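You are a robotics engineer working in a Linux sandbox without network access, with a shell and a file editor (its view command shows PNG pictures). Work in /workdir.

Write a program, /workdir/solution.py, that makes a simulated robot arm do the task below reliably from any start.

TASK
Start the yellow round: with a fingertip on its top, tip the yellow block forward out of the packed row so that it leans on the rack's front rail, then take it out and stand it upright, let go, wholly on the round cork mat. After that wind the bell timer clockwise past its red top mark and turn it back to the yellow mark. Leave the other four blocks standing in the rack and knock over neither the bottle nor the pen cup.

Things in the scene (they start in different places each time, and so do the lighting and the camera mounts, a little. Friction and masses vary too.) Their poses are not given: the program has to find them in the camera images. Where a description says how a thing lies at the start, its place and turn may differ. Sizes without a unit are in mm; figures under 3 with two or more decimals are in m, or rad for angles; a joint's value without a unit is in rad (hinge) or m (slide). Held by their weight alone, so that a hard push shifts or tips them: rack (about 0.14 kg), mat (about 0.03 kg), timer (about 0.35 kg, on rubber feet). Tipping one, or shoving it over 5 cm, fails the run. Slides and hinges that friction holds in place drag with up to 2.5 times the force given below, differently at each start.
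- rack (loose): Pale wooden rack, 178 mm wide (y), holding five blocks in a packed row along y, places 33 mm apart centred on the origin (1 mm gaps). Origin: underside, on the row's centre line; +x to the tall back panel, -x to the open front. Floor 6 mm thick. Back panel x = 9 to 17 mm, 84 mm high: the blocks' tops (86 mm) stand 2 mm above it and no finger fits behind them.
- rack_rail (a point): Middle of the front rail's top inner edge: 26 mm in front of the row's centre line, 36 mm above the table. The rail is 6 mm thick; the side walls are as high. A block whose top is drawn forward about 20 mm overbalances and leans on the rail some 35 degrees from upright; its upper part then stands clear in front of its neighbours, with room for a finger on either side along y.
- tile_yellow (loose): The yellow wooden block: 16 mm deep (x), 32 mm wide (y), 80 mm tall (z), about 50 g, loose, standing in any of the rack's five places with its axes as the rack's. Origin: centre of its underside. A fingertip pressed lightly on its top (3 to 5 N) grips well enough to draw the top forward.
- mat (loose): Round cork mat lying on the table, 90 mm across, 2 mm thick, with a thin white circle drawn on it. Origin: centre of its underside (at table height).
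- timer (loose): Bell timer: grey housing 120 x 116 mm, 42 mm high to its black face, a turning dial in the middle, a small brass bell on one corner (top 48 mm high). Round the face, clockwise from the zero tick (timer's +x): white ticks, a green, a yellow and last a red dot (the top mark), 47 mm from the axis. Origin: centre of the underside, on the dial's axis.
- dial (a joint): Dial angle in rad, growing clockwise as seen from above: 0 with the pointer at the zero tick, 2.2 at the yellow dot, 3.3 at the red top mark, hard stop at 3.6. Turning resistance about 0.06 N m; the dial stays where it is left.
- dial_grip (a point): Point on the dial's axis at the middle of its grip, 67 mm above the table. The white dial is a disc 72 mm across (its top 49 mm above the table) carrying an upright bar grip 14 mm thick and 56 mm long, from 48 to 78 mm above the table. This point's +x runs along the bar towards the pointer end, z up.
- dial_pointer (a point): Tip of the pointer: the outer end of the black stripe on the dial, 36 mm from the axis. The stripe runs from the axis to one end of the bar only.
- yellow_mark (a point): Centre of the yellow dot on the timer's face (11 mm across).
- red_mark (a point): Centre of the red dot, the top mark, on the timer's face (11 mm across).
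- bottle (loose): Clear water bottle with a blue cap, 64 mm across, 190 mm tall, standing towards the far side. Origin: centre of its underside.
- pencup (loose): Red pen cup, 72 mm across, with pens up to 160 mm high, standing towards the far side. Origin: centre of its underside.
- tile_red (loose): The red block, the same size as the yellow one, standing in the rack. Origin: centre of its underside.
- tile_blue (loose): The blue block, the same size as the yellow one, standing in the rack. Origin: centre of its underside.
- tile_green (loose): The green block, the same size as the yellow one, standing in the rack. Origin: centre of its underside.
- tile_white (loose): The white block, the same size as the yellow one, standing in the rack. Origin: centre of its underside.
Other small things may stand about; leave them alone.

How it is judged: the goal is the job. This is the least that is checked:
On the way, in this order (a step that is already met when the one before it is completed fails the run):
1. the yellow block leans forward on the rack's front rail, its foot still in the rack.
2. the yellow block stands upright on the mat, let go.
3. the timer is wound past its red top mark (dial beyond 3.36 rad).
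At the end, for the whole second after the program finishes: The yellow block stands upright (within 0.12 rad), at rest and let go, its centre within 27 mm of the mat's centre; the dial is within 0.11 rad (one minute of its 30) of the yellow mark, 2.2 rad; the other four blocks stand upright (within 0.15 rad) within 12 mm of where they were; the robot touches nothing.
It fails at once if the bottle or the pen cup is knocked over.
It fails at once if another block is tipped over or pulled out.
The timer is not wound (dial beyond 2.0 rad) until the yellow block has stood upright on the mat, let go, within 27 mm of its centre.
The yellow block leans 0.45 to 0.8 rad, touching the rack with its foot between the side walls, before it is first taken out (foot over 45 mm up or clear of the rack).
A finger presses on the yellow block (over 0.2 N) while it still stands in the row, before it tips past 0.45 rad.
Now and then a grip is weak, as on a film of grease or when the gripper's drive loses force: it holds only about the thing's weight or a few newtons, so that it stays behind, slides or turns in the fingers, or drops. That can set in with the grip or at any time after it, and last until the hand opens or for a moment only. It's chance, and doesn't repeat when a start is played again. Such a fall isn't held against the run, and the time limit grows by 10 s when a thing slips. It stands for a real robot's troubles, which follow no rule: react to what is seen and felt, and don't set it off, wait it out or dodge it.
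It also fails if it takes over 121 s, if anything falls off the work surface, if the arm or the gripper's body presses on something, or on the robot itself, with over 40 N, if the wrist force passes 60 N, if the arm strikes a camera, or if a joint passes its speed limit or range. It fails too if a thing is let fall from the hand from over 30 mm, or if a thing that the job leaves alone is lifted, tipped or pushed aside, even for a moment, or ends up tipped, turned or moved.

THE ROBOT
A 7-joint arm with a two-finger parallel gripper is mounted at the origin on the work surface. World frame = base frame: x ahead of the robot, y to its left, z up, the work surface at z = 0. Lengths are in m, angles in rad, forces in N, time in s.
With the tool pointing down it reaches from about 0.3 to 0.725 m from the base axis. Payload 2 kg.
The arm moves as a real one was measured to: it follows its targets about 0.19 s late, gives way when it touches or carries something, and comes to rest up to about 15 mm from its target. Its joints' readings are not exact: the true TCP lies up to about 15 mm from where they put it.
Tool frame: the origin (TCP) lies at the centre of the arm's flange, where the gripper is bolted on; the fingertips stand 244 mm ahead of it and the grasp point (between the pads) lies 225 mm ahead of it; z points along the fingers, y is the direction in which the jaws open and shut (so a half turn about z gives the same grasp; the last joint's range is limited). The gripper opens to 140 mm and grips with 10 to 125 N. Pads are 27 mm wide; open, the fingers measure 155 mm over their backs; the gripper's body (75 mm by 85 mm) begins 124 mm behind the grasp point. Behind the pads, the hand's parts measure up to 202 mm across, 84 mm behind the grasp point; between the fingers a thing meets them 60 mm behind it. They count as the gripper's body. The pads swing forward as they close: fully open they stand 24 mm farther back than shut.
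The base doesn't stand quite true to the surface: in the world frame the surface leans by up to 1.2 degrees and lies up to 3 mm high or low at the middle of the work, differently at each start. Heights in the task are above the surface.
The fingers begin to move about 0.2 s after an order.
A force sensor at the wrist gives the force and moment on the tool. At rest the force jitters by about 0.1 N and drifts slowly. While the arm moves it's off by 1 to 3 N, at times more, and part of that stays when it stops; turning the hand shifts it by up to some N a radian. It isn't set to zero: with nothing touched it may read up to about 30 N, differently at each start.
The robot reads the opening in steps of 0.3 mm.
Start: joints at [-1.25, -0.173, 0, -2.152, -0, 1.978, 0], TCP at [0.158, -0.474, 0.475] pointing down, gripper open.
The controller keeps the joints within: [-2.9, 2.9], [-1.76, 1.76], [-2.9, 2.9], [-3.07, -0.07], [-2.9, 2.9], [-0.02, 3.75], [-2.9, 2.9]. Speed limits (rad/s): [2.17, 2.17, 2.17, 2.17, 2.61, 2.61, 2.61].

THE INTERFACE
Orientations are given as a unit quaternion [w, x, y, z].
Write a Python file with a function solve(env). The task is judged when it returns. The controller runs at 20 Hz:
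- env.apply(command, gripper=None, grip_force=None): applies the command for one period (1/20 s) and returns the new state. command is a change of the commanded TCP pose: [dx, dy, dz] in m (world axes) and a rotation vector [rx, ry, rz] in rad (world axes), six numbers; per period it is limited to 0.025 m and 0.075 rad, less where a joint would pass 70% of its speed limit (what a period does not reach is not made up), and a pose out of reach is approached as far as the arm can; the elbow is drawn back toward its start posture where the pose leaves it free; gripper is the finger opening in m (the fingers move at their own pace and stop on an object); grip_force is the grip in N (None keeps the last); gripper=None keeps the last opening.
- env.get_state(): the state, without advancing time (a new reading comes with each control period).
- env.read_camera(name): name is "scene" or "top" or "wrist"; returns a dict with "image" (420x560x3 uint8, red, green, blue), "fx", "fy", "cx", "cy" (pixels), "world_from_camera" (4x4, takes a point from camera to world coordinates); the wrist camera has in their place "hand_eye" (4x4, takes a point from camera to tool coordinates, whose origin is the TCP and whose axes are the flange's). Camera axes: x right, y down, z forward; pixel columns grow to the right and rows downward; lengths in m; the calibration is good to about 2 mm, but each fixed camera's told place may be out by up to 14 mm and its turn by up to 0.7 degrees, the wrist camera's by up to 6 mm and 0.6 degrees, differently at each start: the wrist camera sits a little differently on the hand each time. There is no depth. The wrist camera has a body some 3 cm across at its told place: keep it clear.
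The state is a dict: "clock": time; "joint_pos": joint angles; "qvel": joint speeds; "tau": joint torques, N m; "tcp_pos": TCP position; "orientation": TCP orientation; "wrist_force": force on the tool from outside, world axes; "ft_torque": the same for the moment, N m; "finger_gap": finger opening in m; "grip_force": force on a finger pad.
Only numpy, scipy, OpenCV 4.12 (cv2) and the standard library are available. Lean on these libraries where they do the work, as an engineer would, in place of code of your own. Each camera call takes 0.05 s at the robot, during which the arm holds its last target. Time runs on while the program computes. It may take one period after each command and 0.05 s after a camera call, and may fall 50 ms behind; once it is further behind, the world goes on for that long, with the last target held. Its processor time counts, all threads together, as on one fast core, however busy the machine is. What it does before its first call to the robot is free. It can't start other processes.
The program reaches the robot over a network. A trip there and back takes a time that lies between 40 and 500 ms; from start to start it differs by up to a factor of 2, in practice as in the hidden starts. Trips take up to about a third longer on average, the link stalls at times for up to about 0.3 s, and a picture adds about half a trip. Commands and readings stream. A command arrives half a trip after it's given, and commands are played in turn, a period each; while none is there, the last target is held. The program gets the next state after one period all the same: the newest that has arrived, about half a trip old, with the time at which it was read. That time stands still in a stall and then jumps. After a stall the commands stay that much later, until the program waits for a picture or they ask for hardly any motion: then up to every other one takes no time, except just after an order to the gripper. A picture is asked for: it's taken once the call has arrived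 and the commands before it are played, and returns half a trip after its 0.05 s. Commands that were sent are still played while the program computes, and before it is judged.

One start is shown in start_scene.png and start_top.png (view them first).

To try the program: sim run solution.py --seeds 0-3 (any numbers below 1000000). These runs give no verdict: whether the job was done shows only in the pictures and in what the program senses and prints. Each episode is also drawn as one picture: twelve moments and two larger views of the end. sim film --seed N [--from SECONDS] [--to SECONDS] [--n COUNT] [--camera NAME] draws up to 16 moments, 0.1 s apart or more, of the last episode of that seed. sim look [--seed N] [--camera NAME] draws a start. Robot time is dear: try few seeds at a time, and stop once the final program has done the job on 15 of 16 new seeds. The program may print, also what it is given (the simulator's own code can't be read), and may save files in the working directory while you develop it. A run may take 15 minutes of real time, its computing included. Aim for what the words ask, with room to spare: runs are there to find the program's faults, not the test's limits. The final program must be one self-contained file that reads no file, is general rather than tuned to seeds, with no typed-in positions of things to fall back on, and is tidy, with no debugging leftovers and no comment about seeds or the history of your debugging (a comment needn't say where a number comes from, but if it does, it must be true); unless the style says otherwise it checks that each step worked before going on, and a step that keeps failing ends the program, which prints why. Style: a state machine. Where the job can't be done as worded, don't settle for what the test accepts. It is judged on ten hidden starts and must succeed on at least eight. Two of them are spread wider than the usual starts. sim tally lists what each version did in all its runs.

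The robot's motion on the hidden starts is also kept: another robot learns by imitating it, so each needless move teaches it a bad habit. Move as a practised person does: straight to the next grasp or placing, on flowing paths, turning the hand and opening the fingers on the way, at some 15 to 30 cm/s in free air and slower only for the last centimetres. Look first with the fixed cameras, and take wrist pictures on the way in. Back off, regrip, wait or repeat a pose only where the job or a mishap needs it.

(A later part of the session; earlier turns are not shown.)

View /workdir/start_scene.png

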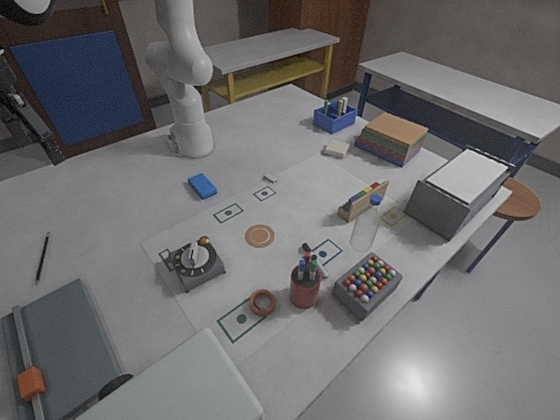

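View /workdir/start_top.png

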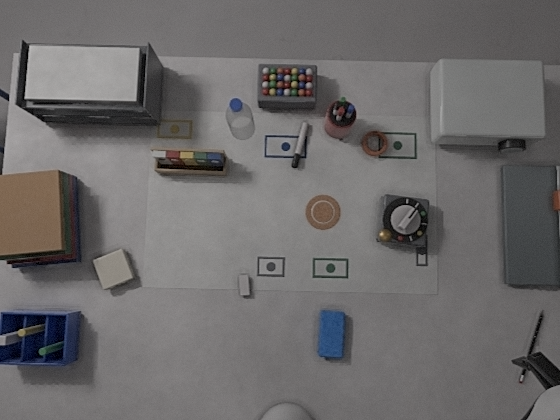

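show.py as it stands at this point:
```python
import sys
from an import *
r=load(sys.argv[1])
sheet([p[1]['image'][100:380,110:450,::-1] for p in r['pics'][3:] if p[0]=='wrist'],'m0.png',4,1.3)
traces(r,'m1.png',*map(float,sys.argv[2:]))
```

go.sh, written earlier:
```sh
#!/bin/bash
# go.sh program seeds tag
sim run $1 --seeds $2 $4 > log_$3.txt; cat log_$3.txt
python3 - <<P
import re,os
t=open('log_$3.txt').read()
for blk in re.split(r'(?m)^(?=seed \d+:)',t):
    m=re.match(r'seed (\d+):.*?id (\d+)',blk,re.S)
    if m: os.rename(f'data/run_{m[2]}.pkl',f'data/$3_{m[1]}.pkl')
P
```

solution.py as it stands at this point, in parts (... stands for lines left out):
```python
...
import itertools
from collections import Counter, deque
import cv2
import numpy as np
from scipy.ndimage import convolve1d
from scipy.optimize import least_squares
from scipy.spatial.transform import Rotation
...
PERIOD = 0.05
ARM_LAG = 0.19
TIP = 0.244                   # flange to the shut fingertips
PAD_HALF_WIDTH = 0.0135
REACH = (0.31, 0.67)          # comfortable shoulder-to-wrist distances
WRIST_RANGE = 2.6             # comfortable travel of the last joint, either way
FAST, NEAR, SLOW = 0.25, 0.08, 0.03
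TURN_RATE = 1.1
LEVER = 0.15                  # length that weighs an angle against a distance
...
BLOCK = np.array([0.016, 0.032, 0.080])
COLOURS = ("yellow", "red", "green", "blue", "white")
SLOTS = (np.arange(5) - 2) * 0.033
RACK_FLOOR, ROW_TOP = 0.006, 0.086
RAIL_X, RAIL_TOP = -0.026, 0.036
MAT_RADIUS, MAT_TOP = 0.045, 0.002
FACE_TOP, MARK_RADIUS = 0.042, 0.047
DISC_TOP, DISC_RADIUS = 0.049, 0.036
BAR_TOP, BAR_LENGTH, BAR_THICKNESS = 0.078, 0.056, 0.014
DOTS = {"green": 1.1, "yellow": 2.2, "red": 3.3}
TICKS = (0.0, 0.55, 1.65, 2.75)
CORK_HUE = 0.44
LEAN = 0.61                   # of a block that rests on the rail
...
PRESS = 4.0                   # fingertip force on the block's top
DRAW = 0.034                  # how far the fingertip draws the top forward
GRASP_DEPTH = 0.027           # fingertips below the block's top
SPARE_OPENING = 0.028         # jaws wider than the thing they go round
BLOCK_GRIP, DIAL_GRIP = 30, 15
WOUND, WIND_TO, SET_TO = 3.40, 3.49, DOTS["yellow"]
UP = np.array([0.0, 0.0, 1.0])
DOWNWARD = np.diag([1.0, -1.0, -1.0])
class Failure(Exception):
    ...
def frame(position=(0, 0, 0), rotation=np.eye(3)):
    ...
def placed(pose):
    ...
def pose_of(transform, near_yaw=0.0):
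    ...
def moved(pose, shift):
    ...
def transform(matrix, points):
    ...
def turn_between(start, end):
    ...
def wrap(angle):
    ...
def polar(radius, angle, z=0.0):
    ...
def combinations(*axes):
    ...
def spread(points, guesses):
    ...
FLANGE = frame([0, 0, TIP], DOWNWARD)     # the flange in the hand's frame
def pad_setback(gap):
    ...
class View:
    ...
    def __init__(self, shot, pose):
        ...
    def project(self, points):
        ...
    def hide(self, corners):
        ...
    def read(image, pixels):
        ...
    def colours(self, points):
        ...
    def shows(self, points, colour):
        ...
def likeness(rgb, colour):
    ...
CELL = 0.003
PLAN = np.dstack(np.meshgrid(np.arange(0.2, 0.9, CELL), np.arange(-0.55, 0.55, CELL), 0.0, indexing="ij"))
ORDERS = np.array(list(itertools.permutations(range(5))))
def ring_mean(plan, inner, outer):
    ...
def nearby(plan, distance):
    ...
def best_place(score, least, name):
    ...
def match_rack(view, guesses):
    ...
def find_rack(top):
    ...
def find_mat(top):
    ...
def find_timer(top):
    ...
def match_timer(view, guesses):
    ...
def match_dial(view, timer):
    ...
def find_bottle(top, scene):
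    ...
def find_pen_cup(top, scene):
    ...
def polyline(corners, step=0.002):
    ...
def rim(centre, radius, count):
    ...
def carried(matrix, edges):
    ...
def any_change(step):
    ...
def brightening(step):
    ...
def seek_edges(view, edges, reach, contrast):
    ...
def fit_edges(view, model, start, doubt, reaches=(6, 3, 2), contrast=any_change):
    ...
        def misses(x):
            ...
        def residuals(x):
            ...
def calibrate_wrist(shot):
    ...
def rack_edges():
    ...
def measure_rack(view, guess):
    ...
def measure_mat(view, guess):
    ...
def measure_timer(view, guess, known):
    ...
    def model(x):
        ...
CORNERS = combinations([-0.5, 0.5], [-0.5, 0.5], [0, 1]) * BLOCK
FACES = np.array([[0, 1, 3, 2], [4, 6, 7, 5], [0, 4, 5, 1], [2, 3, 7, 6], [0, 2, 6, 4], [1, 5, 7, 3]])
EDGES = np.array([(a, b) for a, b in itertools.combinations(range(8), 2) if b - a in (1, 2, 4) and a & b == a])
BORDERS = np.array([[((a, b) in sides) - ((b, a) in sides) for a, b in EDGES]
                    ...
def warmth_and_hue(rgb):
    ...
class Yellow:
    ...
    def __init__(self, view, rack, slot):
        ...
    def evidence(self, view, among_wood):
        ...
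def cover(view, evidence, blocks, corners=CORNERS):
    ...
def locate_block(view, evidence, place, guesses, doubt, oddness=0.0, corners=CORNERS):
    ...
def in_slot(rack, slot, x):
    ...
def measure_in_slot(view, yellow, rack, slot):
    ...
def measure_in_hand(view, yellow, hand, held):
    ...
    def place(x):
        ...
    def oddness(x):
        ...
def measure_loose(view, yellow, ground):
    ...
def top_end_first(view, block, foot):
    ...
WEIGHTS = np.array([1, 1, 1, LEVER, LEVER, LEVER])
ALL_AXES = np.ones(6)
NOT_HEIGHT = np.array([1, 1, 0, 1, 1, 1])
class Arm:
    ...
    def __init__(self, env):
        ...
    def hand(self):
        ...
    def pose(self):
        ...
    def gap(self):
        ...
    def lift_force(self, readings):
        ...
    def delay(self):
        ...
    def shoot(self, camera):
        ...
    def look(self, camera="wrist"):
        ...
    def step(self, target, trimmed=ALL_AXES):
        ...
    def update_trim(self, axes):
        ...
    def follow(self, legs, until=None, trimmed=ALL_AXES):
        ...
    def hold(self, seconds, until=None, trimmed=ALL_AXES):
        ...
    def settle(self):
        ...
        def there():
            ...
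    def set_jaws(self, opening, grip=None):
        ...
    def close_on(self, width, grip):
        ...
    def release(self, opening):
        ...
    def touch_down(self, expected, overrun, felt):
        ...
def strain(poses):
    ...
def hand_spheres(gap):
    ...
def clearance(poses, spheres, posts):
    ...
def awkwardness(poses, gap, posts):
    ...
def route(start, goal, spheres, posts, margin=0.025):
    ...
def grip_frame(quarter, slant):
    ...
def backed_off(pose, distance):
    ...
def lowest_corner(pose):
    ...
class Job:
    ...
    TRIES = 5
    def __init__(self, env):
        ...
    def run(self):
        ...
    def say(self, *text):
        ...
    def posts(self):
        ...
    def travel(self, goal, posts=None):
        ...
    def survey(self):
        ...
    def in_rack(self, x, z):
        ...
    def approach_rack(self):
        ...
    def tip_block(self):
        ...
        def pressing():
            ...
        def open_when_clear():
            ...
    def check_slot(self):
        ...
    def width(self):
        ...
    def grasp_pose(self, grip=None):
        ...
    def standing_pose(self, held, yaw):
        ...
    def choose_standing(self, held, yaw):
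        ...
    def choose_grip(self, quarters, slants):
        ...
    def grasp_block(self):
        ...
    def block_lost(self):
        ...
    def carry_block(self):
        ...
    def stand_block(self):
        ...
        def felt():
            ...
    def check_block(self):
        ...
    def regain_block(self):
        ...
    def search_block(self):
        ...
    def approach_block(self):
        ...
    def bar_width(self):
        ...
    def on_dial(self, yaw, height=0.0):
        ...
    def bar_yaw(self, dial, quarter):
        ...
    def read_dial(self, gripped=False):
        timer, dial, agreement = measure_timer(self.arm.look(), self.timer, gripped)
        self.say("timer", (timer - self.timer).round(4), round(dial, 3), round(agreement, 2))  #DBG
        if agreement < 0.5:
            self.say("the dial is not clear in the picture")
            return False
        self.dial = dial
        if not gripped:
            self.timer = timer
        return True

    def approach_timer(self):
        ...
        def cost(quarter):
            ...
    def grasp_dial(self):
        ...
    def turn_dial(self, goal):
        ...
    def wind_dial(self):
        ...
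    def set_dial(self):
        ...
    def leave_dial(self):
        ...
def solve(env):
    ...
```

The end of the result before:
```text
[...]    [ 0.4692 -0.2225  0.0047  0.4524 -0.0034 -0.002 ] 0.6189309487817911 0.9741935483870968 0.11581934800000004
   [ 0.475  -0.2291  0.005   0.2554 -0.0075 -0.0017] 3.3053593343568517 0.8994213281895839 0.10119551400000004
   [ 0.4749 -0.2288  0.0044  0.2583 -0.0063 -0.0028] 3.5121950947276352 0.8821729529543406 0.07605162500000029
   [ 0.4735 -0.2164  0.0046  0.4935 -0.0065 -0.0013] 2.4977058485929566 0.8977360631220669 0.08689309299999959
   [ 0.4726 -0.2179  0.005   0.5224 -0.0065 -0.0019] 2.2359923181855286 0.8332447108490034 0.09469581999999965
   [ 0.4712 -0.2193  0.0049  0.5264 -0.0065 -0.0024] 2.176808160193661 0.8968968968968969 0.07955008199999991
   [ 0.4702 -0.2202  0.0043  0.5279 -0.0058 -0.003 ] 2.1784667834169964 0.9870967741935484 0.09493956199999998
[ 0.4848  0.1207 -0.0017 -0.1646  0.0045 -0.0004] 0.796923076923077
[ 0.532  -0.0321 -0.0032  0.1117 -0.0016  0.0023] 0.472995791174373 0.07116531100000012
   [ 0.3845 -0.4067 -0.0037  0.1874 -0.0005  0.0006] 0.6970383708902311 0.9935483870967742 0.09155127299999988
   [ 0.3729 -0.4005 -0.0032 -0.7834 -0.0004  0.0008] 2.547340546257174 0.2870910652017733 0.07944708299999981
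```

```bash
cd /workdir; python3 - <<'E'
s=open('solution.py').read()
s=s.replace('''        timer, dial, agreement = measure_timer(self.arm.look(), self.timer, gripped)
''','''        view = self.arm.look()
        guess = np.r_[self.arm.pose()[:2], self.timer[2:]]
        timer, dial, agreement = measure_timer(view, guess, gripped)
''')
open('solution.py','w').write(s)
E
./go.sh dev.py 2-5 c; python3 show.py c_2
```

View /workdir/m1.png

```text
seed 2: ran (34.48 s, 0.47 s of it while the program computed)
  peaks (forces smoothed over 0.04 s; joint_speed as a share of its limit): {'wrist_N': 13.31, 'joint_speed': 0.44}
  printed:
      0.0 s  survey
      1.0 s  approach_rack
      4.7 s  rack [ 0.4843  0.1209 -0.001  -0.1641  0.0029 -0.0029] [ 0.0002 -0.0085 -0.001   0.0059  0.0029 -0.0029] 1 1 5.94 0.77
      4.7 s  tip_block
      6.6 s  touch 0.0038 [ 0.0016  0.0011  0.0038  0.      0.0001 -0.0011]
      9.1 s  check_slot
      9.6 s  lean [-0.0058 -0.0319  0.0106  0.0021  0.0004  0.604 ] 0.96 (0, np.float64(0.45))
      9.6 s  grasp_block
     11.5 s  grasp err [-0.0039 -0.0007  0.0016  0.0001  0.0003  0.0003]
     12.2 s  carry_block
     15.1 s  stand_block
     15.7 s  mat [-0.0023 -0.0023  0.0034] 0.91 held [ 0.029  0.    -0.049  0.     0.     0.448] [-0.005  0.    -0.002  0.    -0.    -0.058] 0.75 [ 0.54 -0.02  0.09  0.04  0.   -0.45]
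     16.9 s  touch -0.0008 [-0.0005  0.002  -0.0008 -0.0055  0.0101 -0.0119]
     18.2 s  check_block
     18.7 s  loose [ 0.552 -0.021 -0.001 -3.121 -0.    -0.   ] 0.84 [ 0.546 -0.027  0.002]
     18.7 s  approach_timer
     21.5 s  timer [-0.0088 -0.0021 -0.0042  0.0274 -0.0009 -0.0006] 0.689 0.99
     21.5 s  grasp_dial
     24.1 s  grasp err [ 0.0023  0.0001 -0.0022 -0.0018 -0.0009  0.0074]
     25.3 s  wind_dial
     28.8 s  timer [-0.0003 -0.004   0.0007 -0.0162 -0.0008 -0.0002] 3.468 0.87
     28.8 s  set_dial
     31.0 s  timer [ 0.0011 -0.0034  0.0011  0.0074 -0.0028  0.0016] 2.23 0.93
     31.0 s  leave_dial
     33.0 s  timer [ 0.0004 -0.0043  0.002  -0.0039 -0.0014  0.0007] 2.222 0.99
    done: the block stands on the mat and the timer is set
    id 757191
seed 3: ran (38.03 s, 0.82 s of it while the program computed)
  peaks (forces smoothed over 0.04 s; joint_speed as a share of its limit): {'wrist_N': 12.35, 'joint_speed': 0.69}
  printed:
      0.0 s  survey
      1.2 s  approach_rack
      5.4 s  rack [ 0.612   0.2053 -0.0023  0.0186 -0.0104  0.0155] [ 0.016  -0.0007 -0.0023 -0.0314 -0.0104  0.0155] 0 0 5.82 0.92
      5.4 s  tip_block
      7.2 s  touch 0.0038 [ 0.0009 -0.0008  0.0038  0.0071 -0.0052 -0.0117]
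     10.0 s  check_slot
     10.6 s  lean [-0.0008 -0.0577  0.0104  0.0026  0.0005  0.6179] 0.69 (0, np.float64(0.15000000000000002))
     10.6 s  grasp_block
     12.6 s  grasp err [-0.0019 -0.0014  0.0053  0.0016  0.0001  0.0022]
     13.3 s  carry_block
     15.5 s  stand_block
     16.1 s  mat [-0.007   0.0048  0.0004] 0.93 held [ 0.009  0.    -0.056  0.     0.     0.147] [ 0.002 -0.    -0.001 -0.    -0.     0.08 ] 0.73 [ 0.58  0.04  0.09  0.42  0.   -0.15]
     17.4 s  touch -0.0021 [-0.0006  0.0063 -0.0021 -0.0061  0.014  -0.0046]
     18.7 s  check_block
     19.3 s  loose [ 0.538 -0.192  0.019 -2.733 -1.57   0.312] 0.19 [ 0.578  0.045 -0.002]
     19.3 s  the block is not in view
     19.3 s  search_block
     20.4 s  check_block
     21.0 s  loose [ 0.569  0.055 -0.004 -2.637  0.002 -0.002] 0.28 [ 0.578  0.045 -0.002]
     21.0 s  approach_timer
     23.2 s  timer [-0.0089  0.0032  0.0024  0.0091  0.0002  0.0023] 0.537 0.98
     23.2 s  grasp_dial
     24.8 s  grasp err [ 0.0031  0.002   0.0047 -0.004   0.0079  0.0115]
     26.0 s  wind_dial
     29.8 s  timer [-0.003  -0.0065  0.     -0.0377 -0.001   0.0001] 3.476 0.87
     29.8 s  set_dial
     32.0 s  timer [ 0.0015 -0.0124  0.001   0.1016 -0.0045  0.0029] 2.374 0.87
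     32.0 s  set_dial
     33.2 s  timer [ 0.003  -0.0136  0.0013  0.1426 -0.005   0.0032] 2.297 0.79
     33.2 s  set_dial
     34.4 s  timer [ 0.0031 -0.0135  0.0012  0.138  -0.0048  0.0033] 2.227 0.81
     34.4 s  leave_dial
     36.5 s  timer [ 0.0032 -0.0155  0.0013  0.1385 -0.0039  0.004 ] 2.218 0.94
    done: the block stands on the mat and the timer is set
    id 53145
seed 4: ran (16.28 s, 0.41 s of it while the program computed)
  peaks (forces smoothed over 0.04 s; joint_speed as a share of its limit): {'wrist_N': 7.17, 'joint_speed': 0.66}
  printed:
      0.0 s  survey
      1.0 s  approach_rack
      5.1 s  rack [ 0.6046  0.2139 -0.0002 -0.1718 -0.0045 -0.0032] [ 0.023  -0.0074 -0.0002 -0.0118 -0.0045 -0.0032] 0 0 5.69 0.83
      5.1 s  tip_block
      6.8 s  touch 0.0042 [-0.0014 -0.001   0.0042  0.0004 -0.0101 -0.012 ]
      9.7 s  check_slot
     10.2 s  lean [-0.0088 -0.0789  0.0118 -0.0012 -0.0003  0.7985] -0.27 (0, np.float64(0.1))
     10.2 s  the block is not in its slot
     10.2 s  search_block
     11.6 s  check_block
     12.1 s  loose [ 0.538  0.417  0.009  3.088 -0.     1.571] 1.42 [ 0.619 -0.032 -0.   ]
     12.1 s  the block does not stand on the middle of the mat
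     12.1 s  approach_block
     14.8 s  loose [ 0.414  0.491  0.012 -1.786 -0.8   -0.   ] 0.67 (0, np.float64(0.75)) [ 0.56  0.42  0.06 -0.05  0.    0.82]
     14.8 s  approach_block
    stopped: the block lies where it cannot be grasped
    id 750618
seed 5: ran (54.83 s, 0.76 s of it while the program computed)
  peaks (forces smoothed over 0.04 s; joint_speed as a share of its limit): {'wrist_N': 6.26, 'joint_speed': 0.71}
  printed:
      0.0 s  survey
      0.8 s  approach_rack
      5.2 s  rack [ 0.6541  0.2268  0.003  -0.096   0.0075  0.0037] [ 0.0161 -0.0062  0.003   0.004   0.0075  0.0037] 1 1 5.21 0.82
      5.2 s  tip_block
      7.0 s  touch 0.0021 [ 0.0027  0.0007  0.0021  0.0017 -0.0036 -0.0056]
      9.8 s  check_slot
     10.2 s  lean [-0.0112 -0.0273  0.0091 -0.0023 -0.0009  0.4001] 0.9 (0, np.float64(0.15000000000000002))
     10.2 s  the block does not lean on the rail
     10.2 s  approach_rack
     11.8 s  rack [ 0.6527  0.2325 -0.0034 -0.0938  0.0099 -0.0075] [-0.0014  0.0057 -0.0085  0.0022  0.0024 -0.0112] 1 1 5.21 0.72
     11.8 s  tip_block
     13.4 s  touch 0.0072 [-0.0001 -0.0002  0.0072  0.0007 -0.0036 -0.0135]
     16.4 s  check_slot
     16.8 s  lean [-0.0063 -0.0273  0.012  -0.001  -0.      0.8002] 1.0 (0, np.float64(0.15000000000000002))
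     16.8 s  grasp_block
     19.3 s  grasp err [-0.0029  0.0012  0.0048  0.0025  0.0036  0.001 ]
     19.9 s  carry_block
     23.0 s  stand_block
     23.4 s  mat [-0.0025 -0.0084  0.0032] 0.85 held [ 0.01   0.    -0.052  0.     0.     0.152] [-0.028  0.     0.001 -0.     0.    -0.381] 0.53 [ 0.64 -0.09  0.08  0.11  0.   -0.15]
     23.4 s  the block has turned in the hand
     24.2 s  stand_block
     24.7 s  mat [-0.0077  0.0049  0.006 ] 0.81 held [-0.017  0.    -0.051 -0.     0.    -0.229] [-0.044  0.     0.046 -0.    -0.    -0.933] 0.48 [ 0.65 -0.1   0.08  0.31 -0.    0.23]
     24.7 s  the block has turned in the hand
     26.1 s  stand_block
     26.5 s  mat [-0.0037 -0.0034 -0.0052] 1.0 held [-0.062  0.001 -0.005 -0.     0.    -1.162] [ 0.062 -0.    -0.06   0.     0.     1.106] 0.78 [ 0.65 -0.09  0.09  0.51 -0.    1.16]
     26.5 s  the block has turned in the hand
     28.0 s  stand_block
     28.5 s  mat [ 0.0091 -0.0086 -0.0031] 0.75 held [ 0.001  0.001 -0.065 -0.     0.    -0.056] [-0.018  0.001  0.006 -0.     0.    -0.207] 0.42 [ 0.63 -0.1   0.1   0.71 -0.    0.06]
     28.5 s  the block has turned in the hand
     29.2 s  stand_block
     29.6 s  mat [-0.001   0.0106  0.0035] 0.79 held [-0.017  0.001 -0.06  -0.001  0.001 -0.263] [-0.009  0.     0.003  0.    -0.    -0.149] 0.52 [ 0.64 -0.11  0.09  0.91 -0.    0.26]
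     32.4 s  touch None [-0.0001  0.0003 -0.0134 -0.0003  0.0002  0.0008]
     33.7 s  check_block
     34.1 s  loose [ 0.589 -0.159  0.006 -2.224  0.     1.569] 0.98 [ 0.638 -0.096 -0.001]
     34.1 s  the block does not stand on the middle of the mat
     34.1 s  approach_block
     35.6 s  loose False -1.0 (0, np.float64(1.0)) [ 0.6  -0.14  0.06  0.92 -0.    0.57]
     35.6 s  the block is not in view
     35.6 s  search_block
     37.1 s  check_block
     37.6 s  loose [ 0.594 -0.167  0.007 -2.23   0.001  1.572] 0.98 [ 0.638 -0.096 -0.001]
     37.6 s  the block does not stand on the middle of the mat
     37.6 s  approach_block
     39.6 s  loose False -1.0 (0, np.float64(1.0)) [ 0.61 -0.15  0.06  0.91 -0.    0.57]
     39.6 s  the block is not in view
     39.6 s  search_block
     41.2 s  check_block
     41.6 s  loose [ 0.594 -0.166  0.007 -2.23   0.001  1.571] 0.98 [ 0.638 -0.096 -0.001]
     41.6 s  the block does not stand on the middle of the mat
     41.6 s  approach_block
     43.6 s  loose False -1.0 (0, np.float64(1.0)) [ 0.61 -0.15  0.06  0.91 -0.    0.57]
     43.6 s  the block is not in view
     43.6 s  search_block
     45.2 s  check_block
     45.7 s  loose [ 0.594 -0.166  0.006 -2.232  0.001  1.571] 0.99 [ 0.638 -0.096 -0.001]
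     45.7 s  the block does not stand on the middle of the mat
     45.7 s  approach_block
     47.7 s  loose False -1.0 (0, np.float64(1.0)) [ 0.61 -0.15  0.06  0.91 -0.    0.57]
     47.7 s  the block is not in view
     47.7 s  search_block
     49.3 s  check_block
     49.8 s  loose [ 0.594 -0.166  0.006 -2.23   0.001  1.571] 0.98 [ 0.638 -0.096 -0.001]
     49.8 s  the block does not stand on the middle of the mat
     49.8 s  approach_block
     51.8 s  loose False -1.0 (0, np.float64(1.0)) [ 0.61 -0.15  0.06  0.91 -0.    0.57]
     51.8 s  the block is not in view
     51.8 s  search_block
    stopped: check_block keeps failing
    id 72716
seed 2 drawn, picture: /workdir/pics/film_35_2.png
seed 3 drawn, picture: /workdir/pics/film_35_3.png
seed 4 drawn, picture: /workdir/pics/film_35_4.png
seed 5 drawn, picture: /workdir/pics/film_35_5.png
4 run
```

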